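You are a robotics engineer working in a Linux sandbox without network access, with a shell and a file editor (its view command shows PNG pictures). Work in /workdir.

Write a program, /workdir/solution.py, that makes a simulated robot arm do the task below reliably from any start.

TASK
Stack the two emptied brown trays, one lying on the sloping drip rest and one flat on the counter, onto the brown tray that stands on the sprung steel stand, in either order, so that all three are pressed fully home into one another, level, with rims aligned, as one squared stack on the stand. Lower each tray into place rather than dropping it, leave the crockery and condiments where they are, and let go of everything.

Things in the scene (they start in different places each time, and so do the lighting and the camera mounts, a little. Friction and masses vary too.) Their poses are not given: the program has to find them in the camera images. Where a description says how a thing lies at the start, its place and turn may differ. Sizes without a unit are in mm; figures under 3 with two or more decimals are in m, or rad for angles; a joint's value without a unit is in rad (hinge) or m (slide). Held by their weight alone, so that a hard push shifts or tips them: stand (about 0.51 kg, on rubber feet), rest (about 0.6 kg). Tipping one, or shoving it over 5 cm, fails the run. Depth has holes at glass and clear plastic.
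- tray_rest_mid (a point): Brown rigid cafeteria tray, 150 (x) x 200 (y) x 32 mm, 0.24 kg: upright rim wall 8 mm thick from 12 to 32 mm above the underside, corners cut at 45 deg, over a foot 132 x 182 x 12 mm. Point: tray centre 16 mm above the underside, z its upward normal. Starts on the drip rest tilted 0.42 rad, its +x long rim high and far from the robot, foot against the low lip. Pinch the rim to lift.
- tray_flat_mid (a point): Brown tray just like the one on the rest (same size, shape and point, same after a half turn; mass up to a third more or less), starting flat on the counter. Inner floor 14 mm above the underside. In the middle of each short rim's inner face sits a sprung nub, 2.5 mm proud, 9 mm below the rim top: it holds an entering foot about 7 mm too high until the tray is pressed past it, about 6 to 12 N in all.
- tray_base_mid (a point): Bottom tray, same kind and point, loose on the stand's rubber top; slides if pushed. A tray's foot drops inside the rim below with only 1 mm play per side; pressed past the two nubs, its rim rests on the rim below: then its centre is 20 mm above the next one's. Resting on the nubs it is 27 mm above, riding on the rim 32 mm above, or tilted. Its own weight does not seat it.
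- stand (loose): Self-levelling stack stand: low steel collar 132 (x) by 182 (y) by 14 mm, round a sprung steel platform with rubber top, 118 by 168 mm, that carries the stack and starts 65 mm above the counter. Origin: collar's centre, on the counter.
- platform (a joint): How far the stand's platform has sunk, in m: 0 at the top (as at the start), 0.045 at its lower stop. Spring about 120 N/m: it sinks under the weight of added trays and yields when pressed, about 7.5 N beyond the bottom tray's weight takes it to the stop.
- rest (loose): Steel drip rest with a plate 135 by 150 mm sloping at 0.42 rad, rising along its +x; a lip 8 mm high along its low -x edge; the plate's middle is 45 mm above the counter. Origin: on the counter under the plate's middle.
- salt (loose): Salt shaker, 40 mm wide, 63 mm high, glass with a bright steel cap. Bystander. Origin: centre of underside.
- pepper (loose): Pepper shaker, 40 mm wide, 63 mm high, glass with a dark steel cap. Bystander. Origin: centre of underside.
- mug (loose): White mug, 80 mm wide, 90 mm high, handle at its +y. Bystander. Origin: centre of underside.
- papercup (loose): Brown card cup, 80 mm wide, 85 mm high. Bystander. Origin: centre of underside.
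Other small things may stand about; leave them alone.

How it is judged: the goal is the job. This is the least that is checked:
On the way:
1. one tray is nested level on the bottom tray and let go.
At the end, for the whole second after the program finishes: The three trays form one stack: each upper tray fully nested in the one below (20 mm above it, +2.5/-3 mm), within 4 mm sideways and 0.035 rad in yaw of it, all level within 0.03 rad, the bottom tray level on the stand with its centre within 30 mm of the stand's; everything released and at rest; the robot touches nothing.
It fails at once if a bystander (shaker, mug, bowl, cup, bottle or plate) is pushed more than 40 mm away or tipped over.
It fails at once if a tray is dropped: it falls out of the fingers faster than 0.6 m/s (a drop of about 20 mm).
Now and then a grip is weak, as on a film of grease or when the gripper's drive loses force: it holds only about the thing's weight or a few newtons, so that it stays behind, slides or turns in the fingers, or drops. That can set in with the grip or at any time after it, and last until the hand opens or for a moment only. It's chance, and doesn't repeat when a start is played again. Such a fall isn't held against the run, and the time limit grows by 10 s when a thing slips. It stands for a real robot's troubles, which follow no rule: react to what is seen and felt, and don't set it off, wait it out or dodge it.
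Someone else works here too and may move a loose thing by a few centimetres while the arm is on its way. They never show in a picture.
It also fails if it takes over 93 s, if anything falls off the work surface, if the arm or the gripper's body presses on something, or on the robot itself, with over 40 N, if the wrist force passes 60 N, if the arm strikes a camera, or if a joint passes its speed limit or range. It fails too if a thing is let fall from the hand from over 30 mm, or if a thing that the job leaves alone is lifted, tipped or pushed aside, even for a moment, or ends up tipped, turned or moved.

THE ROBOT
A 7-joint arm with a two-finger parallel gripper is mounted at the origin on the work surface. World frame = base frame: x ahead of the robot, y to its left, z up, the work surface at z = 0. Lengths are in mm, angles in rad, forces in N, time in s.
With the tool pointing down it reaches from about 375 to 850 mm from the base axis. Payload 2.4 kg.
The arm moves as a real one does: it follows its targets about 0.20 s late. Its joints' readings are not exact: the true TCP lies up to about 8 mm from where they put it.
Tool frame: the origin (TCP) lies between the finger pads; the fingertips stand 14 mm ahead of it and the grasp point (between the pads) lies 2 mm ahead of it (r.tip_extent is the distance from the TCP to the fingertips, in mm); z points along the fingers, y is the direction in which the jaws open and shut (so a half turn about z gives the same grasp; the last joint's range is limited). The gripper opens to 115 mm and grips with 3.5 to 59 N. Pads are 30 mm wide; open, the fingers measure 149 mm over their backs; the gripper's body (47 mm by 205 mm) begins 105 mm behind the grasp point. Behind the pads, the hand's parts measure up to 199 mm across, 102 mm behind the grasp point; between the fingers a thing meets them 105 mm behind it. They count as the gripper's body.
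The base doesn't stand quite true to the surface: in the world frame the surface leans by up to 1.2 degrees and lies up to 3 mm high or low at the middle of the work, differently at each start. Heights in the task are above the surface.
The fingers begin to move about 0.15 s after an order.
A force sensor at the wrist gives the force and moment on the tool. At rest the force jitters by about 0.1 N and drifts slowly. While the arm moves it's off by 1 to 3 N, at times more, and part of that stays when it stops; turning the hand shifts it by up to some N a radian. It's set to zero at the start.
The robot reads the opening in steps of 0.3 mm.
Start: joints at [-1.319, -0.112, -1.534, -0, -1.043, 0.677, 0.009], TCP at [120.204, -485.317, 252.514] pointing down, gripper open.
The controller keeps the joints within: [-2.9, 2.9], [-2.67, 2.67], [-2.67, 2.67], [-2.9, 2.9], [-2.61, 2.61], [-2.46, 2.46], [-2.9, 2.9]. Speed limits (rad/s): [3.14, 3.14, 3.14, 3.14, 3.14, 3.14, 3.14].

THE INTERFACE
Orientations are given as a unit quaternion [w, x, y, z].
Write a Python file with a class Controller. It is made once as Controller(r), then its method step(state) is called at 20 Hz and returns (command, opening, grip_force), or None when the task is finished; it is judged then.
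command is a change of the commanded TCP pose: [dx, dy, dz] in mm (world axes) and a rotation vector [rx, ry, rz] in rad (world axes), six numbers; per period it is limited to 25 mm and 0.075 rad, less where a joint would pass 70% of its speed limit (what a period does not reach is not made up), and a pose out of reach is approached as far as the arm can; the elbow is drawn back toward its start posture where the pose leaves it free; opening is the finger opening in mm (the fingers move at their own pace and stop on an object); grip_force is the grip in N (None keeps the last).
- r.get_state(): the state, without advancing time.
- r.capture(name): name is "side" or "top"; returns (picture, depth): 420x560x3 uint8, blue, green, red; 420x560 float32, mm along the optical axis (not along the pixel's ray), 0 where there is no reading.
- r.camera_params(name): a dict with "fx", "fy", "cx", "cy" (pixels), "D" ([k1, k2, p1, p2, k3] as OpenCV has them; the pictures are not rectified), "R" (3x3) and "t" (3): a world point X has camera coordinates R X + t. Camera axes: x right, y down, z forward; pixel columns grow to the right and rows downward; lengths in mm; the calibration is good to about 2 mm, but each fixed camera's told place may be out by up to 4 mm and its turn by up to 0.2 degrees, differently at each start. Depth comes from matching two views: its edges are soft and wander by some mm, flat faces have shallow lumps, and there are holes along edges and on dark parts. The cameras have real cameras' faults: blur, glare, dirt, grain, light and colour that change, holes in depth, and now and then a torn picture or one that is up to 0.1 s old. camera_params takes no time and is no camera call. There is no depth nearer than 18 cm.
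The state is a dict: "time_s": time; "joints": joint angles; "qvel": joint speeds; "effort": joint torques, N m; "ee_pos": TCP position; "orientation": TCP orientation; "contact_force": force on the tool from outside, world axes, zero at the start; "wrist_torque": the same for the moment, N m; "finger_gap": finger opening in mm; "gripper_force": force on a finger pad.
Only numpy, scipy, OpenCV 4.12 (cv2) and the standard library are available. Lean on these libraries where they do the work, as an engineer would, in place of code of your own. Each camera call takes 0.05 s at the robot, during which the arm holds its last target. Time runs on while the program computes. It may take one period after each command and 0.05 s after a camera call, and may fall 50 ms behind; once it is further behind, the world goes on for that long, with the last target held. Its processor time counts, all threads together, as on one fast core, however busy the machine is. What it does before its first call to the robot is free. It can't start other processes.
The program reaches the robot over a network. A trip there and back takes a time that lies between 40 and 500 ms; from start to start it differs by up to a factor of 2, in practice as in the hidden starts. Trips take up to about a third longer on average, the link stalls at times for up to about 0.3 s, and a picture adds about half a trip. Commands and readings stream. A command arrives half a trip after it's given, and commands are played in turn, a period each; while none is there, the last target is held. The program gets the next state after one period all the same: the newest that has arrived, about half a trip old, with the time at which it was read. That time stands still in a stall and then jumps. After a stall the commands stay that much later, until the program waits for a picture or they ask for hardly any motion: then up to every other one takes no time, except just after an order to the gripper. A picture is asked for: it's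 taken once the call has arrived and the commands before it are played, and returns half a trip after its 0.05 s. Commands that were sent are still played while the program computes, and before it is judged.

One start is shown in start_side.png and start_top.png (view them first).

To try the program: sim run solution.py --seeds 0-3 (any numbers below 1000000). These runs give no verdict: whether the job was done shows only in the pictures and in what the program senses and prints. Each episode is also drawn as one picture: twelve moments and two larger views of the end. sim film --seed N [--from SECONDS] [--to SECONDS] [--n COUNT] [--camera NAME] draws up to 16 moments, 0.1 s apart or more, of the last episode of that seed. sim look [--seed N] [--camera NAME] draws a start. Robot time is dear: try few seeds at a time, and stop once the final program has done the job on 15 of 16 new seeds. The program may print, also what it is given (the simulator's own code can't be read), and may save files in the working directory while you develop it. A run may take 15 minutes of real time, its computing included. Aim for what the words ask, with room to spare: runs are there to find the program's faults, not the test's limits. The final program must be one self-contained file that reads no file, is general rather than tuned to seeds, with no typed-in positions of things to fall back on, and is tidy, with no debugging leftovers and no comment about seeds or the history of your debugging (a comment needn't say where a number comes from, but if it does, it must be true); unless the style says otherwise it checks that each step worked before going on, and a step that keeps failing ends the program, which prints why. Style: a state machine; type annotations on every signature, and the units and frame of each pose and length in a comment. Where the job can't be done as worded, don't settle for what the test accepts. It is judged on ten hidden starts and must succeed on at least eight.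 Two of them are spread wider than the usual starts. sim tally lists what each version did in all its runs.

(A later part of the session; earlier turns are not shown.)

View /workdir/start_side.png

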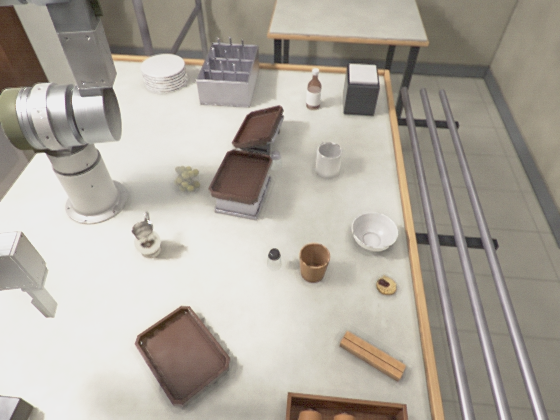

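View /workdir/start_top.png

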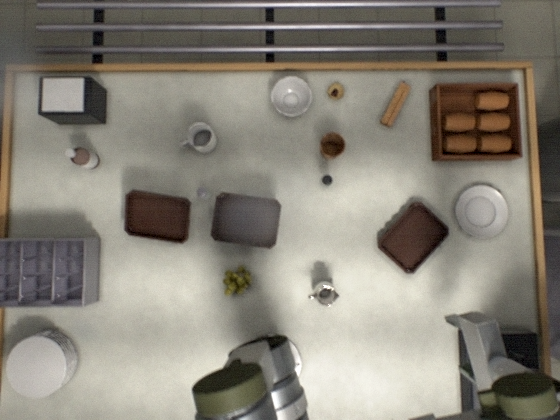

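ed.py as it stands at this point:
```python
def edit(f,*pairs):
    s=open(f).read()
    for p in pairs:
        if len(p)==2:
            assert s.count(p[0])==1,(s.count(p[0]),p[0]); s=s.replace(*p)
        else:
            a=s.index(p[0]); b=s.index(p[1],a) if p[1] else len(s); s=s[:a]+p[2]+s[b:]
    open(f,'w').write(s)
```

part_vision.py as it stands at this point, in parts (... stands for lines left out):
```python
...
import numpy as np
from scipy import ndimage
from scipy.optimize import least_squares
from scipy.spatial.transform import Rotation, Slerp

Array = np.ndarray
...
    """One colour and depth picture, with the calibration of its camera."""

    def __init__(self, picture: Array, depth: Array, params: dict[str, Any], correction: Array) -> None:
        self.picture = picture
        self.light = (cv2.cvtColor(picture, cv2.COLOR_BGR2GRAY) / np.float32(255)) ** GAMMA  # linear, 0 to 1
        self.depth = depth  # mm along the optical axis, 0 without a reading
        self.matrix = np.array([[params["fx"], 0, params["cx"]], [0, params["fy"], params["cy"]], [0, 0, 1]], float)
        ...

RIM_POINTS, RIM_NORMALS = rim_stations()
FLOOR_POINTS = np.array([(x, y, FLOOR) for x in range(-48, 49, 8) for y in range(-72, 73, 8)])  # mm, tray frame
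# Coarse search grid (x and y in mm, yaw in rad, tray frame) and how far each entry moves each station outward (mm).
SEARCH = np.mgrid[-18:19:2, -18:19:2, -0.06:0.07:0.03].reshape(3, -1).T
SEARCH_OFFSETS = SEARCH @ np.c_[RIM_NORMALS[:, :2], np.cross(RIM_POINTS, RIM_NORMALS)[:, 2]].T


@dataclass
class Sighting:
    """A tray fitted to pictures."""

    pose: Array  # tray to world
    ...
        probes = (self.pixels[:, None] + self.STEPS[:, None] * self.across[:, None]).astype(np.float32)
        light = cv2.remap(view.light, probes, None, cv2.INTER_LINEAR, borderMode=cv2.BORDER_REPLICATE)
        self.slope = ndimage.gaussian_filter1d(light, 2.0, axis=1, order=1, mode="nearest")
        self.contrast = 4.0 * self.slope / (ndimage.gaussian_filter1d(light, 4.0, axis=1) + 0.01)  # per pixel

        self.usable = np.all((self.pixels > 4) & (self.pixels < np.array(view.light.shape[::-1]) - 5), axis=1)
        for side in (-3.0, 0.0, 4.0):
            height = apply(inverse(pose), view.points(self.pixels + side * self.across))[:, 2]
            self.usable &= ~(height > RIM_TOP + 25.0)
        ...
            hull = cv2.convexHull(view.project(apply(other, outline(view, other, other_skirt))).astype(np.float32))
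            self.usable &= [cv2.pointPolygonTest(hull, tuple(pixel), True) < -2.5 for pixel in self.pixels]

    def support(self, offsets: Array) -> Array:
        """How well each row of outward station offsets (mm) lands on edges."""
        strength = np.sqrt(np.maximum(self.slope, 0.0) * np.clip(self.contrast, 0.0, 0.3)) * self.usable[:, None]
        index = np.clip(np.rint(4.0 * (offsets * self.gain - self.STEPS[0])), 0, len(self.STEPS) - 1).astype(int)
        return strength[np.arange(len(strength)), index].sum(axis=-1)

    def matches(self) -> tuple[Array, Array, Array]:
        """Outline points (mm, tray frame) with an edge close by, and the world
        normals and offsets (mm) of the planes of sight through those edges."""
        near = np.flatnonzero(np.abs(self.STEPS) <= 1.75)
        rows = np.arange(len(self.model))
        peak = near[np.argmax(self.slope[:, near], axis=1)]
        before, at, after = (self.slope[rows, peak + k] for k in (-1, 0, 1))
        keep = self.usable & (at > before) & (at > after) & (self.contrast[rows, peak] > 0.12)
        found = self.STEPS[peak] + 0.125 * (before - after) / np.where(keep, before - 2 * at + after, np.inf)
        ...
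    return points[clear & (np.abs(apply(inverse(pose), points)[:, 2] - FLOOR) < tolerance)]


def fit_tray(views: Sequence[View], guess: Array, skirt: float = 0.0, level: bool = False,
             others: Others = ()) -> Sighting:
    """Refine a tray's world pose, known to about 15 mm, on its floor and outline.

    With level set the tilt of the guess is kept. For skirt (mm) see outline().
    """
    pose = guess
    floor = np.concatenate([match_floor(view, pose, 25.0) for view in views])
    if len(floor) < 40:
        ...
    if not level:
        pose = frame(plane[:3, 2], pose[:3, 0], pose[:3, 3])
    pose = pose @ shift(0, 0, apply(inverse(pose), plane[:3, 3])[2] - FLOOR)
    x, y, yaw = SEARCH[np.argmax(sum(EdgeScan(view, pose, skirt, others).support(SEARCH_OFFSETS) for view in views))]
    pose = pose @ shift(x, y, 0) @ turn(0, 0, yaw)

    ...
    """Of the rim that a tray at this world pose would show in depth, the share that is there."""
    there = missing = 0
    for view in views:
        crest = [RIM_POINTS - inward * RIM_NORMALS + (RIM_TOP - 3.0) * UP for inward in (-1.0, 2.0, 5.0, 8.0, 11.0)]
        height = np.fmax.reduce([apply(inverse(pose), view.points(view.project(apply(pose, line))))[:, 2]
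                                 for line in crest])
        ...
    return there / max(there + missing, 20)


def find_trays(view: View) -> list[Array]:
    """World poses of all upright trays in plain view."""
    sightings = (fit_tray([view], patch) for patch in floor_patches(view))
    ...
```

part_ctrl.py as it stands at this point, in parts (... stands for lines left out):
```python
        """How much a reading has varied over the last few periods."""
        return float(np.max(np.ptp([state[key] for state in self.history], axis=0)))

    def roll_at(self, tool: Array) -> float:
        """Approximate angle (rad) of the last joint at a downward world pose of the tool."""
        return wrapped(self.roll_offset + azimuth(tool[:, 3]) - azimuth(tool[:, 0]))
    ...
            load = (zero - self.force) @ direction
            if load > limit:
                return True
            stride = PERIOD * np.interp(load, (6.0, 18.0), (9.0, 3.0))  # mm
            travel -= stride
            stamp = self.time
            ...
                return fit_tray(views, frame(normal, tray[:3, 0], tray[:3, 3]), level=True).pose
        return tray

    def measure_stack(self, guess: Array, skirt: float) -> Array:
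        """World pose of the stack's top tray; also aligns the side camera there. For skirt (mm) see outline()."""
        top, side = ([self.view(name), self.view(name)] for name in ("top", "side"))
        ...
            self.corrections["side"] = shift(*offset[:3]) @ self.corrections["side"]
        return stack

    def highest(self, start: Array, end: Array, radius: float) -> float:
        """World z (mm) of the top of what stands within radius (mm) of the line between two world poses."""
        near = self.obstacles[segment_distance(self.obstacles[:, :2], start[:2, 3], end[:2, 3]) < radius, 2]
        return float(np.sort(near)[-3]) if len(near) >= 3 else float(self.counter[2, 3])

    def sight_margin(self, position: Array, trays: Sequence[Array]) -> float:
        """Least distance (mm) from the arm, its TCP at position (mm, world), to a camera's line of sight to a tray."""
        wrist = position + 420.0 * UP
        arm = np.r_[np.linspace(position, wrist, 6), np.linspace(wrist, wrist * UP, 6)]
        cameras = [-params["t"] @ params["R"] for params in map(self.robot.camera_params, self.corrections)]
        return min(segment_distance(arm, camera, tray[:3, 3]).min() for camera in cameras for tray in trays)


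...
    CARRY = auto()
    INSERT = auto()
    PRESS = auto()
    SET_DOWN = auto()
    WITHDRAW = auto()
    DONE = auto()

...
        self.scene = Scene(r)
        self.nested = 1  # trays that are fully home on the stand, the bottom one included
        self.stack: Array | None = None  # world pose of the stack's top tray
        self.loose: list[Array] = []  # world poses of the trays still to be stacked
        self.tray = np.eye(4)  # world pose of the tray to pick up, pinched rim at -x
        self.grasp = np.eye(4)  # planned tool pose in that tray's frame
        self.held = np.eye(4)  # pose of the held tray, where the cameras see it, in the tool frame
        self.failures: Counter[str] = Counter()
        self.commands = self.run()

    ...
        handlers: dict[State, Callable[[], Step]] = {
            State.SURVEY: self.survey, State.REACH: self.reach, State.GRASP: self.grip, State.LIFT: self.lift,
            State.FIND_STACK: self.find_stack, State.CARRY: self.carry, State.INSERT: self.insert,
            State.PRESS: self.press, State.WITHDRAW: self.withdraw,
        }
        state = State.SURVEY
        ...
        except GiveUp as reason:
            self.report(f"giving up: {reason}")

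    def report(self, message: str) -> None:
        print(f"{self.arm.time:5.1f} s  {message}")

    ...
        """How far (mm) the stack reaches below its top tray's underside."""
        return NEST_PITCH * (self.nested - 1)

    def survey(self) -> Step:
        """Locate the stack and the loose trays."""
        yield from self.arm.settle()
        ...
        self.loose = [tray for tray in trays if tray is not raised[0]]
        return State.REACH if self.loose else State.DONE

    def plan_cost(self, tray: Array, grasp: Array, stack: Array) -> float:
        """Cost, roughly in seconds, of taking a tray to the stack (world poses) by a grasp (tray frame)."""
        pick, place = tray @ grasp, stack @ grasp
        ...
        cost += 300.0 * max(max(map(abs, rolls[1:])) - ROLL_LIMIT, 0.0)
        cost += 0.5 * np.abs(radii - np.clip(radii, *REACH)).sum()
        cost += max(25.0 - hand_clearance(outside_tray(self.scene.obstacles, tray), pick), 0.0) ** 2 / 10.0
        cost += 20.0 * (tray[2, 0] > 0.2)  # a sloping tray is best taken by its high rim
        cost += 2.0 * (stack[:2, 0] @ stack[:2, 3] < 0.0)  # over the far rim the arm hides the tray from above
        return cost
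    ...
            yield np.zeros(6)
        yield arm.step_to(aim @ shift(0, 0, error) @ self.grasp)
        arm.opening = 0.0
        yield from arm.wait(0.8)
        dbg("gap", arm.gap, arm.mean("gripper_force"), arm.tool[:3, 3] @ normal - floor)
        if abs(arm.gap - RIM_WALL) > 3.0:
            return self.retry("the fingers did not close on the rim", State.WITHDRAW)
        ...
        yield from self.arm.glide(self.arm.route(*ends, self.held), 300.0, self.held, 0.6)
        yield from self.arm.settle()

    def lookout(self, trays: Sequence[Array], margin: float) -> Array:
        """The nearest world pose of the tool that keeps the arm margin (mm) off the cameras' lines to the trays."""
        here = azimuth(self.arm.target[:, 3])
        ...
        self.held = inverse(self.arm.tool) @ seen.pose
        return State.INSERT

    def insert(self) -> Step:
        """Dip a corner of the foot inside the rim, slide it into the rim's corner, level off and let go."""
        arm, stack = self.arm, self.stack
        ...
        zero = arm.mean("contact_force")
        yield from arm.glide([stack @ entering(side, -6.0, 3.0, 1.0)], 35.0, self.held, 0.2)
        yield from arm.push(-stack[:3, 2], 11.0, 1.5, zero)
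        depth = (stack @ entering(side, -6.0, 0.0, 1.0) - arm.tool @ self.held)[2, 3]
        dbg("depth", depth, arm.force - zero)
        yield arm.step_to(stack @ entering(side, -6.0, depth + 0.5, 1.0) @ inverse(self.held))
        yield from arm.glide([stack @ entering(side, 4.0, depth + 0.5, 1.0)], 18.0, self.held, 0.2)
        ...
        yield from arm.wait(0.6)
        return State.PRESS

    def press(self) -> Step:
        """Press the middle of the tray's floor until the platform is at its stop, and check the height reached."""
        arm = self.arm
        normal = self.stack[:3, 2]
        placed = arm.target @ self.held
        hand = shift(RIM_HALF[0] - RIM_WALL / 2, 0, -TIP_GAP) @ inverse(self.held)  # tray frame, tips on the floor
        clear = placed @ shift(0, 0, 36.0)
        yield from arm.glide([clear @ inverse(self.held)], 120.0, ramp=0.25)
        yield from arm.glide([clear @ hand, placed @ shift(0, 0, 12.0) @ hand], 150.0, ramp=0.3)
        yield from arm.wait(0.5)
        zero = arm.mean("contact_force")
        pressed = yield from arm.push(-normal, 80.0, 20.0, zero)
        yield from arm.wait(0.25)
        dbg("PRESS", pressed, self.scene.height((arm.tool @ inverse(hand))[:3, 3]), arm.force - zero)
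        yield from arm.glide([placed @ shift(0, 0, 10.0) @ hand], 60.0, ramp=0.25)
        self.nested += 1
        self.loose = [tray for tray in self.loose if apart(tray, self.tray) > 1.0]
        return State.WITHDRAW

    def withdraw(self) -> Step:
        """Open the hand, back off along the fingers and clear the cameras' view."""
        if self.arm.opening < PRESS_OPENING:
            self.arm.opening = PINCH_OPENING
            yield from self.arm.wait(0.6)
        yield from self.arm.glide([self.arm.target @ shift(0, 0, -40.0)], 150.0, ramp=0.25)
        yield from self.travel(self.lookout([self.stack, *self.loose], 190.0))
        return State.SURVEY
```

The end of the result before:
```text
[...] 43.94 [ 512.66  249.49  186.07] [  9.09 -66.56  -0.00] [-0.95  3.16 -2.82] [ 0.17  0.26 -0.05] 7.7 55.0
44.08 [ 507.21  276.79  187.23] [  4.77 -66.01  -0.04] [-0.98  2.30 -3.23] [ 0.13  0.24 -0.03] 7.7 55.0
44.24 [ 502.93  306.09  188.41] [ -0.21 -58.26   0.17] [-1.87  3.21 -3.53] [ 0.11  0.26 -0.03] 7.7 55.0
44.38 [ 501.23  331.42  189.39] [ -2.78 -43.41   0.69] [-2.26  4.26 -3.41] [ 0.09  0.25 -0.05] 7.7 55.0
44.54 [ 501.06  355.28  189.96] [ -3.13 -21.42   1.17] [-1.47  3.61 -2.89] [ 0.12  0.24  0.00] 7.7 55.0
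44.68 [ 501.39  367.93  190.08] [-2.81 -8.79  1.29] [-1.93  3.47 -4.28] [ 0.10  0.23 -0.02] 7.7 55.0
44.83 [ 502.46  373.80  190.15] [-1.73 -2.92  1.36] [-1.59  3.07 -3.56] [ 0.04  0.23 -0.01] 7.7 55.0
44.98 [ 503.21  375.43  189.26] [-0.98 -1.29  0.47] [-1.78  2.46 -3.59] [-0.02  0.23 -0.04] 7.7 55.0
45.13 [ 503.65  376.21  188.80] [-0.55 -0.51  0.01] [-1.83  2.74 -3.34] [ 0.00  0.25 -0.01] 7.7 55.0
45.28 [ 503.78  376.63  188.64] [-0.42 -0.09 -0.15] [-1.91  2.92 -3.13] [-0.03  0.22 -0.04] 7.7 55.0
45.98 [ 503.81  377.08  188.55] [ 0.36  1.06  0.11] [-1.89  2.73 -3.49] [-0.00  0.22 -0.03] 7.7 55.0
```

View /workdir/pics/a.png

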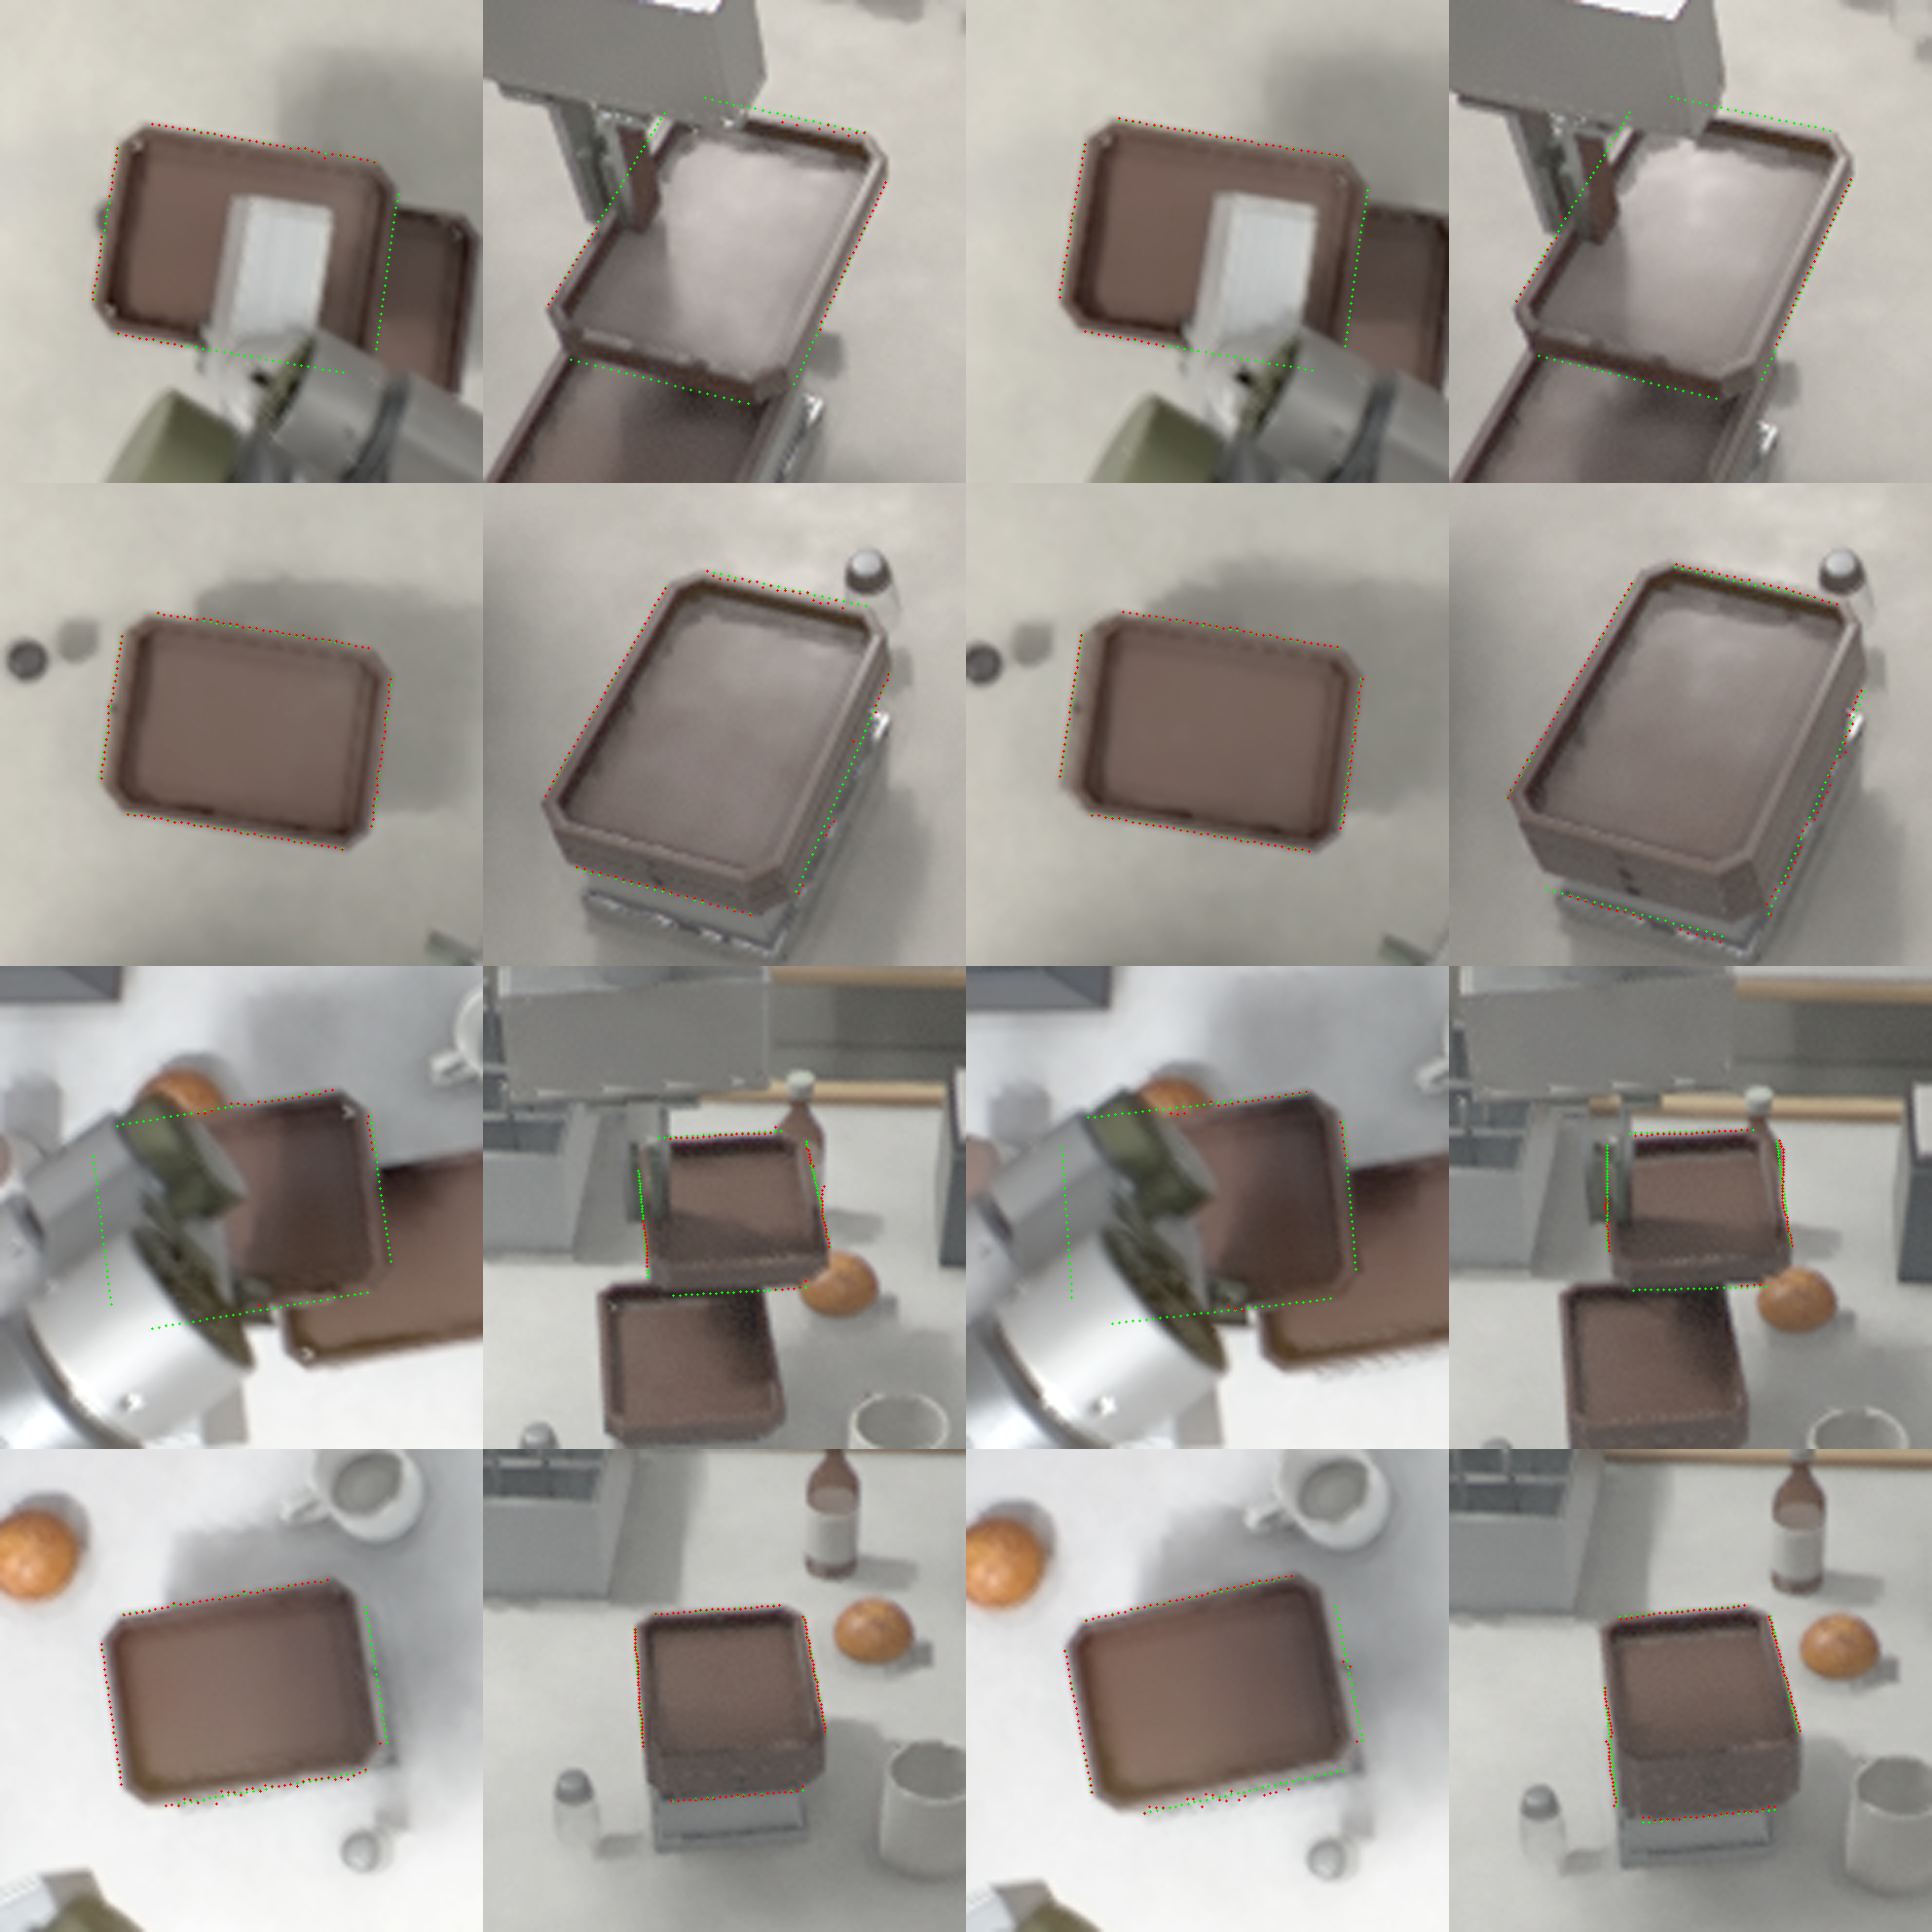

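```bash
cd /workdir; python3 - <<'E'
from ed import edit
edit('part_vision.py',
("        self.picture = picture\n","        self.redness = np.log((picture[..., 2] + np.float32(8)) / (picture[..., 1] + np.float32(8)))\n"),
("        self.usable = np.all(","        for side in (-3.0",'''        self.usable = np.all((self.pixels > 4) & (self.pixels < np.array(view.light.shape[::-1]) - 5), axis=1)
'''),
("    def support(self","    def matches",'''    def support(self) -> Array:
        """For each station and each of OFFSETS, how clear an edge lies there, from 0 to 1."""
        rows = np.repeat(np.arange(len(self.gain))[:, None], len(OFFSETS), axis=1)
        columns = 4.0 * (OFFSETS * self.gain[:, None] - self.STEPS[0])
        strength = np.sqrt(np.maximum(self.slope, 0.0) * np.maximum(self.contrast, 0.0)) * self.usable[:, None]
        strength = np.minimum(strength / (np.percentile(strength.max(axis=1), 75) + 1e-6), 1.0)
        return ndimage.map_coordinates(strength, [rows, columns], order=1)

'''),
("        peak = near[np.argmax(self.slope[:, near], axis=1)]\n",'''        is_peak = (self.slope[:, near] > self.slope[:, near - 1]) & (self.slope[:, near] > self.slope[:, near + 1])
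        peak = near[np.argmax(is_peak * self.contrast[:, near], axis=1)]
'''),
("# Coarse search grid","\n\n@dataclass",'''OFFSETS = np.arange(-28.0, 28.1)  # mm outward of a station
# Coarse search grid (x and y in mm, yaw in rad, tray frame) and the index in OFFSETS to which each station moves.
SEARCH = np.mgrid[-20:21:2, -20:21:2, -2:3].reshape(3, -1).T * (1.0, 1.0, 0.03)
SEARCH_INDEX = np.rint(SEARCH @ np.c_[RIM_NORMALS[:, :2], np.cross(RIM_POINTS, RIM_NORMALS)[:, 2]].T
                       - OFFSETS[0]).astype(int)
'''),
("def fit_tray(","    pose = guess",'''def crest_heights(view: View, pose: Array, offsets: Array) -> Array:
    """Measured heights (mm, tray frame) for each rim station, at offsets (mm) outward of the rim's crest."""
    crest = RIM_POINTS[:, None] + (offsets - RIM_WALL / 2)[:, None] * RIM_NORMALS[:, None] + (RIM_TOP - 3.0) * UP
    measured = view.points(view.project(apply(pose, crest.reshape(-1, 3))))
    return apply(inverse(pose), measured)[:, 2].reshape(len(RIM_POINTS), -1)


def coarse_search(views: Sequence[View], pose: Array, skirt: float, others: Others, keep_yaw: bool) -> Array:
    """Slide a tray's world pose in its own plane to where the whole rim best meets edges and depth ridges."""
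    support = np.zeros((len(RIM_POINTS), len(OFFSETS)))
    for view in views:
        ridge = np.fmax(1.0 - np.abs(crest_heights(view, pose, OFFSETS) - RIM_TOP) / (RIM_TOP - FLOOR), 0.0)
        support += ridge + EdgeScan(view, pose, skirt, others).support()
    score = support[np.arange(len(RIM_POINTS)), SEARCH_INDEX].sum(axis=1)
    x, y, yaw = SEARCH[np.argmax(score * (SEARCH[:, 2] == 0.0) if keep_yaw else score)]
    return pose @ shift(x, y, 0) @ turn(0, 0, yaw)


def fit_tray(views: Sequence[View], guess: Array, skirt: float = 0.0, level: bool = False,
             keep_yaw: bool = False, others: Others = ()) -> Sighting:
    """Refine a tray's world pose, known to about 20 mm, on its floor and outline.

    level keeps the tilt of the guess and keep_yaw its yaw. For skirt (mm) see outline().
    """
'''),
("    x, y, yaw = SEARCH[np.argmax(sum(","    def moved",'''    pose = coarse_search(views, pose, skirt, others, keep_yaw)
    basis = np.diag([1.0, 1.0, 1.0, 0.01, 0.01, 0.01])[:, [True, True, True, not level, not level, not keep_yaw]]

'''),
("        crest = [RIM_POINTS - inward","        there +=",'''        height = np.fmax.reduce(crest_heights(view, pose, np.linspace(-6.0, 6.0, 5)), axis=1)
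'''),
("        self.redness = np.log((picture[..., 2] + np.float32(8)) / (picture[..., 1] + np.float32(8)))\n","        self.picture = picture\n"),
("def find_trays(",'''def measure_skirt(views: Sequence[View], pose: Array, expected: float) -> float:
    """How far (mm) a stack's dark wall reaches below its top tray (world pose), within 16 mm of expected."""
    skirts = expected + np.arange(-4.0, 16.1)
    score = np.zeros(len(skirts))
    for view in views:
        scan = EdgeScan(view, pose, expected, ())
        rows = np.flatnonzero(scan.usable & (scan.model[:, 2] < RIM_TOP))
        sink = ((view.project(apply(pose, scan.model - UP)) - scan.pixels) * scan.across).sum(axis=1)  # pixels per mm
        for row in rows:
            score += np.interp((skirts - expected) * sink[row], scan.STEPS, scan.strength[row])
    return float(skirts[np.argmax(score)])


def find_trays('''),
('''        strength = np.sqrt(np.maximum(self.slope, 0.0) * np.maximum(self.contrast, 0.0)) * self.usable[:, None]
''','''        strength = self.strength * self.usable[:, None]
'''),
("  # per pixel\n","  # per pixel\n        self.strength = np.sqrt(np.maximum(self.slope, 0.0) * np.maximum(self.contrast, 0.0))\n"),
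)
edit('part_ctrl.py',
("    def measure_stack(","    def highest",'''    def measure_stack(self, guess: Array, skirt: float) -> tuple[Array, bool]:
        """World pose of the stack's top tray, and whether it looks nested to the depth of skirt (mm).

        Also aligns the side camera with the top one there.
        """
        top, side = ([self.view(name), self.view(name)] for name in ("top", "side"))
        stack = fit_tray(top, self.levelled(guess), skirt, level=True).pose
        from_side = fit_tray(side, stack, skirt, level=True)
        offset = difference(from_side.pose, stack)[:3]
        normal = sum(fit_plane(match_floor(view, stack, 25.0))[:3, 2] for view in top + side)
        excess = measure_skirt(side, stack, skirt) - skirt  # mm
        dbg("stack", stack[:3, 3], self.height(stack[:3, 3]), "side", offset, from_side.good, "tilt", angle_between(normal, stack[:3, 2]), "excess", excess)
        if from_side.good and np.linalg.norm(offset) < (3.0 if skirt else 20.0):
            self.corrections["side"] = shift(*offset) @ self.corrections["side"]
        return stack, angle_between(normal, stack[:3, 2]) < 0.04 and excess < 7.0

'''),
("    SET_DOWN = auto()\n","    SLIPPED = auto()\n    SET_DOWN = auto()\n"),
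("        self.loose: list","        self.failures:",'''        self.stack_covered = False  # a tray lying askew on the stack hid it from the last survey
        self.pressed: dict[int, float] = {}  # mm above the counter at which a press ended, by trays underneath
        self.loose: list[Array] = []  # world poses of the trays still to be stacked
        self.tray = np.eye(4)  # world pose of the tray to pick up, pinched rim at -x
        self.grasp = np.eye(4)  # planned tool pose in that tray's frame
        self.held = np.eye(4)  # pose of the held tray, where the cameras see it, in the tool frame
        self.picked_at = np.eye(4)  # world pose of the tool when the fingers closed
        self.carrying = False  # a tray hangs from the fingers and the grip is being watched
'''),
("            State.PRESS: self.press, State.WITHDRAW","    def report",'''            State.PRESS: self.press, State.SLIPPED: self.slipped, State.SET_DOWN: self.set_down,
            State.WITHDRAW: self.withdraw,
        }
        state = State.SURVEY
        try:
            while state is not State.DONE:
                dbg(self.arm.time, state.name)
                state = yield from self.watched(handlers[state]())
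            self.report("done: three trays nested on the stand")
        except GiveUp as reason:
            self.report(f"giving up: {reason}")

    def watched(self, step: Step) -> Step:
        """Run a state, breaking it off if the grip on a carried tray gives way."""
        while not self.carrying or self.arm.grips_rim():
            try:
                yield next(step)
            except StopIteration as end:
                return end.value
        return State.SLIPPED

'''),
("    def roll_at(",'''    def grips_rim(self) -> bool:
        """Whether the pads have lain flat and firm on a rim in any of the last few periods."""
        return any(abs(state["finger_gap"] - RIM_WALL) < 2.5 and state["gripper_force"] > 0.35 * GRIP_FORCE
                   for state in list(self.history)[-3:])

    def roll_at('''),
("    def survey(","    def plan_cost",'''    def on_stand(self, trays: Sequence[Array]) -> Array | None:
        """Of the trays (world poses), the one that is uppermost on the stand."""
        raised = [tray for tray in trays if self.scene.tilt(tray) < 0.2 and 35.0 < self.scene.height(tray[:3, 3]) < 150.0
                  and (self.stack is None or apart(tray, self.stack) < 100.0)]
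        return max(raised, key=lambda tray: tray[2, 3], default=None)

    def survey(self) -> Step:
        """Locate the stack and the loose trays, and check whether the tray last pressed is home."""
        yield from self.arm.settle()
        trays = self.scene.scan()
        for t in trays: dbg("tray", t[:3, 3], self.scene.height(t[:3, 3]), self.scene.tilt(t), azimuth(t[:, 0]))
        top = self.on_stand(trays)
        if top is None and (self.stack is None or self.nested in self.pressed and len(trays) <= len(self.loose)):
            return self.retry("the stack is not in view", State.WITHDRAW)
        self.stack_covered = top is None or not self.accept_stack(top)
        self.pressed.pop(self.nested, None)
        if self.nested == 3:
            return State.DONE
        self.loose = [tray for tray in trays if tray is not top or self.stack_covered]
        if not self.loose:
            return self.retry("a tray is hidden or has turned over", State.WITHDRAW)
        return self.retry("a tray lies askew on the stack", State.REACH) if self.stack_covered else State.REACH

    def accept_stack(self, top: Array) -> bool:
        """Take the tray at this world pose as the stack's top, unless it lies on the stack without being home."""
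        if self.nested in self.pressed:
            stack, home = self.scene.measure_stack(top, self.skirt + NEST_PITCH)
            dbg("PUSHED", difference(np.eye(4), inverse(self.stack) @ turned_like(stack, self.stack)))
            if self.nested - 1 in self.pressed:
                # Both presses ended on the platform's stop, so touch gives the pitch better than the cameras.
                home = abs(self.pressed[self.nested] - self.pressed[self.nested - 1] - NEST_PITCH) < 3.0
            if home:
                self.stack, self.nested = stack, self.nested + 1
                self.report(f"tray {self.nested} is home, {self.scene.height(stack[:3, 3]):.1f} mm above the counter")
            return home
        if self.stack is not None and top[2, 3] > self.stack[2, 3] + 10.0:
            return False
        self.stack = self.scene.measure_stack(top, self.skirt)[0]
        return True

'''),
("        cost += 20.0 * (tray[2, 0] > 0.2)","        cost += 20.0 * (tray[2, 0] > 0.25)"),
("        yield from arm.wait(0.8)\n","    def haul",'''        yield from arm.wait(0.75)
        dbg("gap", arm.gap, arm.mean("gripper_force"), arm.tool[:3, 3] @ normal - floor)
        if not arm.grips_rim():
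            yield from arm.wait(0.4)
        if not arm.grips_rim():
            return self.retry("the fingers have no firm hold on the rim", State.WITHDRAW)
        self.held = inverse(shift(0, 0, error) @ self.grasp)
        self.picked_at = arm.target
        return State.LIFT

    def lift(self) -> Step:
        """Raise the tray off whatever it lies on, square to it at first to clear the rest's lip."""
        self.carrying = True
        clear = self.arm.target @ self.held @ shift(0, 0, 16.0)
        yield from self.arm.glide([clear, shift(0, 0, 16.0) @ clear], 70.0, self.held, 0.25)
        return State.FIND_STACK if self.stack_covered else State.CARRY

'''),
("    def lookout(","    def insert(",'''    def lookout(self, trays: Sequence[Array], margin: float, here: float) -> Array:
        """A world pose of the tool, near the azimuth here (rad), that keeps the arm margin (mm)
        off the cameras' lines of sight to the trays (world poses)."""
        spots = [np.array([430.0 * np.cos(a), 430.0 * np.sin(a), 260.0]) for a in np.linspace(-1.35, 1.35, 28)]
        spot = min(spots, key=lambda p: abs(azimuth(p) - here) + max(margin - self.scene.sight_margin(p, trays), 0.0))
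        swung = turn(0, 0, azimuth(spot) - azimuth(self.arm.target[:, 3])) @ self.arm.target
        return frame(-UP, swung[:3, 0], spot)

    def find_stack(self) -> Step:
        """Hold the tray aside and locate the stack afresh."""
        yield from self.haul(self.lookout([self.stack], 260.0, 0.0) @ self.held)
        top = self.on_stand(self.scene.scan())
        if top is None:
            return self.retry("the stack is not in view", State.FIND_STACK)
        self.stack = self.scene.measure_stack(turned_like(top, self.stack), self.skirt)[0]
        self.stack_covered = False
        return State.CARRY

    def carry(self) -> Step:
        """Bring the tray next to the stack, where the cameras see both, and measure how it is held."""
        yield from self.haul(shift(30.0, 80.0, RIM_TOP + 45.0) @ self.stack)
        views = self.scene.views() + self.scene.views()
        share = rim_share(views, self.stack)
        dbg("stack rim", share)
        if share < 0.85:
            return self.retry("the stack has been moved", State.FIND_STACK)
        self.arm.read(self.robot.get_state())
        self.arm.target = self.arm.tool
        guess = self.arm.tool @ self.held
        others = [(self.stack, self.skirt)]
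        # The pads fix the tray's yaw, and its tilt too unless it has turned between them.
        seen = fit_tray(views, guess, keep_yaw=True, others=others)
        dbg("held", difference(np.eye(4), inverse(guess) @ seen.pose))
        turned = angle_between(seen.pose[:3, 2], guess[:3, 2])
        if turned < 0.035:
            seen = fit_tray(views, guess, level=True, keep_yaw=True, others=others)
        dbg("held", difference(np.eye(4), inverse(guess) @ seen.pose), seen.floor_share, seen.edge_share, seen.spread, rim_share(views, seen.pose))
        KEEP.append((views, guess, seen.pose, others))
        if not seen.good or turned > 0.15 or rim_share(views, seen.pose) < 0.75:
            return self.retry("the tray does not sit square in the fingers", State.SET_DOWN)
        self.held = inverse(self.arm.tool) @ seen.pose
        return State.INSERT

'''),
("        depth = (stack @","        dbg(\"depth\"",'''        self.carrying = False
        depth = (stack @ entering(side, -6.0, 0.0, 1.0) - arm.tool @ self.held)[2, 3]
'''),
("    def press(",None,'''    def press(self) -> Step:
        """Press the middle of the tray's floor past the nubs, until the platform is at its stop."""
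        arm = self.arm
        normal = self.stack[:3, 2]
        placed = arm.target @ self.held
        across = placed[:3, 0] * (RIM_HALF[0] - RIM_WALL / 2)  # mm, world: from the rim to the middle
        middle = frame(-normal, arm.target[:3, 0], arm.target[:3, 3] + across)
        yield from arm.glide([shift(0, 0, 34.0) @ arm.target], 130.0, ramp=0.25)
        yield from arm.glide([shift(0, 0, 34.0) @ middle, shift(0, 0, 5.0) @ middle], 150.0, ramp=0.3)
        yield from arm.wait(0.3)
        zero = arm.mean("contact_force")
        reached = yield from arm.push(-normal, 80.0, 17.0, zero)
        yield from arm.wait(0.15)
        self.pressed[self.nested] = float(self.scene.height(arm.tool[:3, 3]))
        dbg("PRESS", reached, self.pressed, arm.force - zero)
        yield from arm.glide([middle], 60.0, ramp=0.2)
        if not reached:
            del self.pressed[self.nested]
            return self.retry("the press met no resistance", State.WITHDRAW)
        self.loose = [tray for tray in self.loose if apart(tray, self.tray) > 1.0]
        return State.WITHDRAW

    def slipped(self) -> Step:
        """The grip gave way: stop, and go on by what is left between the fingers."""
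        self.carrying = False
        yield from self.arm.settle()
        if self.arm.gap < RIM_WALL / 2:
            return self.retry("the tray slipped out of the fingers", State.WITHDRAW)
        return self.retry("the grip gave way", State.SET_DOWN)

    def set_down(self) -> Step:
        """Put a badly held tray back, or on a free part of the counter, to take it afresh."""
        arm = self.arm
        self.carrying = False
        goal = self.picked_at @ self.held
        if apart(arm.target, self.picked_at) > 60.0:
            goal = self.scene.free_spot(arm.target @ self.held, self.tray)
            yield from self.haul(goal)
        zero = arm.mean("contact_force")
        yield from arm.until_loaded(arm.glide([goal @ shift(0, 0, 25.0), goal @ shift(0, 0, 10.0)], 60.0, self.held), zero)
        yield from arm.push(-goal[:3, 2], 16.0, 5.0, zero)
        return State.WITHDRAW

    def withdraw(self) -> Step:
        """Open the hand, back off along the fingers and clear the cameras' view."""
        if self.arm.opening < PRESS_OPENING:
            self.arm.opening = PINCH_OPENING
            yield from self.arm.wait(0.6)
        yield from self.arm.glide([self.arm.target @ shift(0, 0, -40.0)], 150.0, ramp=0.25)
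        # While something is missing from the pictures, swing right out to each side in turn.
        misses = self.failures["the stack is not in view"] + self.failures["a tray is hidden or has turned over"]
        here = azimuth(self.arm.target[:, 3])
        here = np.pi * (-1) ** misses if misses else here
        known = [] if self.stack is None else [self.stack, *self.loose]
        yield from self.travel(self.lookout(known, 190.0, here))
        return State.SURVEY
'''),
("    def push(",'''    def until_loaded(self, motion: Motion, zero: Array) -> Motion:
        """Run a downward motion, but stop where the arm is if it is pushed up 8 N more than zero (N, world)."""
        for command in motion:
            yield command
            if self.force[2] - zero[2] > 8.0:
                yield from self.glide([self.tool], 400.0, ramp=PERIOD)
                yield from self.wait(0.4)
                return

    def push('''),
("for camera in cameras for tray in trays)","for camera in cameras for tray in trays), default=np.inf)"),
("return min(segment_distance(arm","return min((segment_distance(arm"),
("    def sight_margin(",'''    def free_spot(self, held: Array, origin: Array) -> Array:
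        """World pose on a clear part of the counter near the held tray, which was taken from origin (world poses)."""
        flat = self.tilt(origin) < 0.1 and self.height(origin[:3, 3]) < 10.0
        obstacles = outside_tray(self.obstacles, origin) if flat else self.obstacles
        spots = np.array([(r * np.cos(a), r * np.sin(a)) for r in range(460, 701, 20) for a in np.arange(-1.0, 1.0, 0.04)])
        axes = self.levelled(held)[:2, :2] / (RIM_HALF + 25.0)
        room = cKDTree(obstacles[:, :2] @ axes).query(spots @ axes, k=[3], p=np.inf)[0][:, 0]  # 1 is just enough
        spot = np.r_[spots[np.argmin(np.linalg.norm(spots - held[:2, 3], axis=1) + 1e4 * np.maximum(1.0 - room, 0.0))], 0.0]
        return frame(self.counter[:3, 2], held[:3, 0], spot - self.height(spot) * UP)

    def sight_margin('''),
("(6.0, 18.0), (9.0, 3.0)","(6.0, 16.0), (10.0, 4.0)"),
)
edit('part_vision.py',("from scipy.spatial.transform","from scipy.spatial import cKDTree\nfrom scipy.spatial.transform"))
E
cat part_vision.py part_ctrl.py part_dev.py > dev.py; time sim run dev.py --seeds 2-5 | grep -vE " (dip|open|LIFT|CARRY|WITHDRAW|PRESS|GRASP)$"
```

```text
seed 2: stopped at 61.83 s: the program stopped with an error, or used up its computing time (61.83 s, 1.08 s of it while the program computed)
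  peaks (forces smoothed over 0.04 s; joint_speed as a share of its limit): {'wrist_N': 28.85, 'joint_speed': 0.38}; upsets: ['tray_flat was moved 19 mm at 3.0 s']
  printed:
    Traceback (most recent call last):
      File "/workdir/dev.py", line 1030, in step
        pickle.dump(dict(log=s.log,pics=s.rec.pics,msg=MSG,keep=[([v.__dict__ for v in k[0]],)+k[1:] for k in KEEP],par={n:s.rec.camera_params(n) for n in('top','side')}),open(name+'.pkl','wb'))
        ~~~~~~~~~~~^^^^^^^^^^^^^^^^^^^^^^^^^^^^^^^^^^^^^^^^^^^^^^^^^^^^^^^^^^^^^^^^^^^^^^^^^^^^^^^^^^^^^^^^^^^^^^^^^^^^^^^^^^^^^^^^^^^^^^^^^^^^^^^^^^^^^^^^^^^^^^^^^^^^^^^^^^^^^^^^^^^^^^^^^^^^^^^
    OSError: [Errno 27] File too large
    0.0 SURVEY
    /workdir/data/r45615
    tray [544.743 324.983  50.746] 44.45 0.42 2.627
    tray [446.323 -85.254  64.83 ] 64.732 0.0 3.016
    tray [ 369.345 -446.53    -5.726] -0.416 0.0 1.699
    stack [446.39  -85.334  64.973] 64.875 side [ 1.078 -2.526  3.92 ] True tilt 0.005 excess -1.0
    0.883 REACH
    plan 1.437 107.21 0.992
    rim 0.222
      4.2 s  the tray has been moved
    5.983 SURVEY
    tray [544.803 325.414  50.324] 44.186 0.42 2.623
    tray [446.403 -85.251  65.085] 65.074 0.0 3.013
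    tray [ 385.816 -455.274   -5.444] -0.098 0.0 1.694
    stack [446.477 -85.206  65.008] 64.996 side [0.064 0.092 0.105] True tilt 0.008 excess -1.0
    6.733 REACH
    plan 1.147 110.832 0.992
    rim 1.0
    touch True -4.658 [0.004 0.792 3.434]
    gap 7.749 55.062 3.552
    stack rim 0.985
    held [10.405 -8.615 -1.1   -0.024  0.001 -0.   ]
    held [10.452 -7.598 -0.928  0.     0.     0.   ] 0.891 0.562 0.146 0.971
    19.833 INSERT
    depth 8.333 [-0.343 -0.942  2.105]
    23.9 level [-1.766 -1.205  0.659]
    [0.053 2.119 1.715]
    PRESS True {1: 100.04758255764916} [-4.903  0.7   28.054]
    33.158 SURVEY
    tray [544.636 324.989  50.478] 44.4 0.42 2.626
    tray [452.097 -82.189  76.702] 76.646 0.0 3.011
    stack [452.1   -82.087  76.747] 76.69 side [ 0.129 -0.302  0.346] True tilt 0.01 excess -2.0
    PUSHED [ 5.232  3.974 11.661 -0.     0.    -0.002]
     34.1 s  tray 2 is home, 76.7 mm above the counter
    34.058 REACH
    plan 1.568 54.838 0.992
    rim 1.0
    touch True -1.308 [-1.931  1.     4.614]
    gap 7.749 54.997 3.316
    stack rim 0.968
    held [10.902  7.581  2.483 -0.002 -0.013 -0.   ]
    held [10.608  7.625  2.471  0.     0.     0.   ] 0.895 0.607 0.142 0.979
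    48.258 INSERT
    depth 8.528 [-0.194  0.318  2.457]
    52.325 level [-2.852  2.592  0.314]
    [ 0.031 -0.836  1.524]
    PRESS True {1: 100.04758255764916, 2: 120.02362237633312} [-4.111  1.38  23.374]
    60.225 SURVEY
    tray [456.731 -88.312  95.911] 95.838 0.0 2.997
    stack [456.796 -88.343  95.749] 95.676 side [ 1.101 -0.783  0.232] True tilt 0.012 excess -4.0
    PUSHED [ 5.544 -5.327 19.058  0.001 -0.001 -0.014]
     60.9 s  tray 3 is home, 95.7 mm above the counter
     60.9 s  done: three trays nested on the stand
seed 3: stopped at 64.66 s: the program stopped with an error, or used up its computing time (64.66 s, 1.07 s of it while the program computed)
  peaks (forces smoothed over 0.04 s; joint_speed as a share of its limit): {'wrist_N': 21.98, 'joint_speed': 0.3}; upsets: ['tray_flat was moved 25 mm at 3.8 s']
  printed:
    Traceback (most recent call last):
      File "/workdir/dev.py", line 1030, in step
        pickle.dump(dict(log=s.log,pics=s.rec.pics,msg=MSG,keep=[([v.__dict__ for v in k[0]],)+k[1:] for k in KEEP],par={n:s.rec.camera_params(n) for n in('top','side')}),open(name+'.pkl','wb'))
        ~~~~~~~~~~~^^^^^^^^^^^^^^^^^^^^^^^^^^^^^^^^^^^^^^^^^^^^^^^^^^^^^^^^^^^^^^^^^^^^^^^^^^^^^^^^^^^^^^^^^^^^^^^^^^^^^^^^^^^^^^^^^^^^^^^^^^^^^^^^^^^^^^^^^^^^^^^^^^^^^^^^^^^^^^^^^^^^^^^^^^^^^^^
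    OSError: [Errno 27] File too large
    0.0 SURVEY
    /workdir/data/r22665
    tray [567.586   1.61   -3.307] -0.799 0.0 2.683
    tray [556.938 366.135  63.601] 65.049 0.0 0.015
    tray [ 411.414 -436.71    37.168] 44.309 0.42 3.02
    stack [556.803 365.874  64.342] 65.794 side [-1.641  0.931  3.096] True tilt 0.012 excess 2.0
    0.975 REACH
    plan 0.378 155.403 1.0
    rim 0.282
      5.4 s  the tray has been moved
    7.492 SURVEY
    tray [554.675  23.15   -3.859] -1.367 0.0 2.682
    tray [556.695 366.133  63.829] 65.068 0.0 0.012
    tray [ 411.519 -436.584   37.222] 44.226 0.42 3.022
    stack [556.719 366.195  64.002] 65.241 side [-0.112  0.337 -0.484] True tilt 0.007 excess -2.0
    8.142 REACH
    plan 0.057 135.994 1.0
    rim 1.0
    touch True -1.167 [-1.878  0.339  7.146]
    gap 7.749 44.261 3.326
    stack rim 0.934
    held [ 3.999 -1.278  0.944 -0.021  0.007  0.   ]
    held [ 4.118 -6.14   1.101  0.     0.     0.   ] 0.834 0.58 0.332 0.953
    20.683 INSERT
    depth 8.429 [ 0.052 -1.64   2.31 ]
    24.758 level [-0.539 -2.162  1.362]
    [-0.157 -0.888  2.135]
    PRESS True {1: 101.90506437680254} [-4.366 -3.127 20.932]
    33.858 SURVEY
    tray [560.494 375.207  78.176] 79.464 0.0 0.007
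    tray [ 411.501 -436.676   37.019] 44.167 0.42 3.022
    stack [560.528 376.958  78.046] 79.328 side [-0.182  6.514 -0.92 ] True tilt 0.004 excess 5.0
    PUSHED [ 4.213 10.766 13.926  0.     0.    -0.003]
     34.7 s  tray 2 is home, 79.3 mm above the counter
    34.658 REACH
    plan 1.681 119.489 1.0
    rim 1.0
    touch True -1.851 [-2.772  0.885  5.818]
    gap 7.749 55.075 3.809
    stack rim 0.937
    held [ 3.613 -9.341 -2.175 -0.02   0.005  0.   ]
    held [  3.821 -11.968  -2.102   0.      0.      0.   ] 0.842 0.589 0.312 0.95
    50.508 INSERT
    depth 11.442 [0.265 0.048 0.671]
    54.775 level [-2.949  0.973  0.854]
    [ 2.094 -0.275  0.935]
    PRESS True {1: 101.90506437680254, 2: 122.0025811749108} [-4.382 -2.74  21.113]
    62.925 SURVEY
    tray [566.637 376.583  94.692] 95.805 0.0 -0.005
    stack [566.626 376.485  94.51 ] 95.624 side [ 0.108  6.641 -1.131] True tilt 0.012 excess 5.0
    PUSHED [ 6.425 -0.467 16.339 -0.     0.    -0.014]
     63.7 s  tray 3 is home, 95.6 mm above the counter
     63.7 s  done: three trays nested on the stand
seed 4: stopped at 74.67 s: the program stopped with an error, or used up its computing time (74.67 s, 1.05 s of it while the program computed)
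  peaks (forces smoothed over 0.04 s; joint_speed as a share of its limit): {'wrist_N': 25.4, 'joint_speed': 0.4}
  printed:
    Traceback (most recent call last):
      File "/workdir/dev.py", line 1030, in step
        pickle.dump(dict(log=s.log,pics=s.rec.pics,msg=MSG,keep=[([v.__dict__ for v in k[0]],)+k[1:] for k in KEEP],par={n:s.rec.camera_params(n) for n in('top','side')}),open(name+'.pkl','wb'))
        ~~~~~~~~~~~^^^^^^^^^^^^^^^^^^^^^^^^^^^^^^^^^^^^^^^^^^^^^^^^^^^^^^^^^^^^^^^^^^^^^^^^^^^^^^^^^^^^^^^^^^^^^^^^^^^^^^^^^^^^^^^^^^^^^^^^^^^^^^^^^^^^^^^^^^^^^^^^^^^^^^^^^^^^^^^^^^^^^^^^^^^^^^^
    OSError: [Errno 27] File too large
    0.0 SURVEY
    /workdir/data/r25196
    tray [588.745 314.198  38.845] 44.749 0.42 2.887
    tray [522.394  77.819  60.982] 65.113 0.0 3.009
    tray [ 463.747 -249.492   -1.833] 0.276 0.0 2.725
    stack [522.349  77.793  61.3  ] 65.431 side [ 1.219  3.467 -7.941] True tilt 0.007 excess -4.0
    0.367 REACH
    plan 1.925 99.543 0.991
    rim 1.0
    touch True 4.244 [-1.622  0.502  3.329]
    gap 7.749 44.099 3.384
    stack rim 0.982
    held [ 3.085  6.096 -0.532  0.016 -0.018 -0.   ]
    held [ 2.535  6.512 -0.264  0.     0.     0.   ] 0.895 0.295 0.163 0.97
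    15.258 INSERT
    depth 8.153 [-0.156  0.439  1.572]
    19.333 level [-1.318 -0.384  0.614]
    [0.083 3.06  2.654]
    PRESS True {1: 108.62952796757281} [-3.817  0.018 23.46 ]
    28.333 SURVEY
    tray [529.059  80.515  76.189] 80.469 0.0 2.998
    tray [ 464.032 -249.536   -1.657] 0.486 0.0 2.721
    stack [529.174  80.704  76.26 ] 80.543 side [-0.399  3.007 -0.57 ] True tilt 0.012 excess 2.0
    PUSHED [ 6.198  3.706 15.057 -0.    -0.    -0.012]
     29.2 s  tray 2 is home, 80.5 mm above the counter
    29.233 REACH
    plan 0.362 82.478 0.989
    rim 1.0
    touch True 3.689 [-1.182  0.64   3.179]
    gap 7.749 44.066 3.803
    stack rim 0.971
    held [ 2.314  4.618 -0.664  0.007 -0.016 -0.   ]
    held [ 1.699  4.8   -0.54   0.     0.     0.   ] 0.862 0.241 0.205 0.982
     42.1 s  the tray does not sit square in the fingers
    42.15 SET_DOWN
    48.725 SURVEY
    tray [529.059  80.581  76.213] 80.457 0.0 2.998
    tray [350.524 287.685  -2.051] 0.707 0.0 3.034
    stack [529.165  80.818  75.962] 80.208 side [-0.536  3.336 -1.152] True tilt 0.009 excess 2.0
    49.475 REACH
    plan 0.351 91.734 0.989
    rim 0.977
    touch True 4.003 [-0.895  0.154  6.097]
    gap 7.749 44.058 3.6
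    stack rim 0.996
    held [ 2.747 -8.012 -0.564 -0.006 -0.019  0.   ]
    held [ 1.594 -8.289 -0.533  0.     0.     0.   ] 0.887 0.304 0.204 0.994
    60.533 INSERT
    depth 11.376 [-0.132  0.001  0.904]
    64.8 level [-2.376  1.86   0.501]
    [ 1.169 -0.238  0.456]
    PRESS True {1: 108.62952796757281, 2: 128.57740137454886} [-3.769 -0.727 23.422]
    72.692 SURVEY
    tray [535.591  74.93   92.051] 96.421 0.0 2.989
    stack [535.547  75.312  91.943] 96.314 side [-0.555 -1.185 -0.138] True tilt 0.006 excess -4.0
    PUSHED [ 6.917 -4.616 16.04   0.     0.001 -0.01 ]
     73.6 s  tray 3 is home, 96.3 mm above the counter
     73.6 s  done: three trays nested on the stand
seed 5: ran (56.17 s, 0.96 s of it while the program computed)
  peaks (forces smoothed over 0.04 s; joint_speed as a share of its limit): {'wrist_N': 23.19, 'joint_speed': 0.43}
  printed:
    0.0 SURVEY
    /workdir/data/r25804
    tray [599.949   3.672  37.978] 44.725 0.42 2.711
    tray [478.06  240.816  -2.612] -0.143 0.0 0.926
    tray [ 478.693 -342.559   52.575] 65.283 0.0 3.046
    stack [ 478.692 -342.462   52.929] 65.634 side [ 0.255 -0.39  -3.965] True tilt 0.015 excess -4.0
    0.383 REACH
    plan 1.645 103.587 0.995
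    rim 1.0
    touch True 4.144 [-2.189  0.654  2.469]
    gap 7.749 54.995 3.439
    stack rim 0.994
    held [ 4.407 -1.879 -0.245 -0.001 -0.013 -0.   ]
    held [ 4.167 -2.072 -0.379  0.     0.     0.   ] 0.919 0.598 0.143 0.991
    13.717 INSERT
    depth 8.54 [0.118 0.085 2.42 ]
    17.942 level [-1.655 -1.815 -0.044]
    [1.385 2.598 2.255]
    PRESS True {1: 107.63985127973602} [-3.279  2.405 21.32 ]
    27.142 SURVEY
    tray [478.073 240.943  -2.659] -0.349 0.0 0.927
    tray [ 483.031 -337.348   63.601] 76.197 0.0 3.041
    stack [ 482.927 -339.177   63.533] 76.162 side [-0.494 -0.211 -0.569] True tilt 0.017 excess -3.0
    PUSHED [ 3.874  3.858 10.549  0.    -0.    -0.005]
     27.9 s  tray 2 is home, 76.2 mm above the counter
    27.95 REACH
    plan 0.033 25.414 0.995
    rim 0.992
    touch True 3.542 [-0.816 -0.549  4.814]
    gap 7.749 54.981 3.194
    stack rim 1.0
    held [ 3.897 -0.033  0.532 -0.001 -0.     0.   ]
    held [ 3.891 -0.017  0.499  0.     0.     0.   ] 0.919 0.598 0.142 0.975
    41.008 INSERT
    depth 8.969 [-0.178  0.657  2.251]
    45.083 level [-1.476  3.835  0.115]
    [-0.059 -0.058  1.758]
    PRESS True {1: 107.63985127973602, 2: 127.57984829982303} [-2.729  3.137 21.163]
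    52.733 SURVEY
    tray [ 484.947 -346.577   83.125] 95.639 0.0 3.038
    stack [ 484.932 -343.922   83.729] 96.197 side [-1.163  0.243  0.15 ] True tilt 0.009 excess -2.0
    PUSHED [ 2.423 -4.163 20.278 -0.    -0.001 -0.005]
     53.6 s  tray 3 is home, 96.2 mm above the counter
     53.6 s  done: three trays nested on the stand
seed 2 drawn, picture: /workdir/pics/film_15_2.png
seed 3 drawn, picture: /workdir/pics/film_15_3.png
seed 4 drawn, picture: /workdir/pics/film_15_4.png
seed 5 drawn, picture: /workdir/pics/film_15_5.png
4 run

real	1m32.805s
user	0m0.023s
sys	0m0.013s
```

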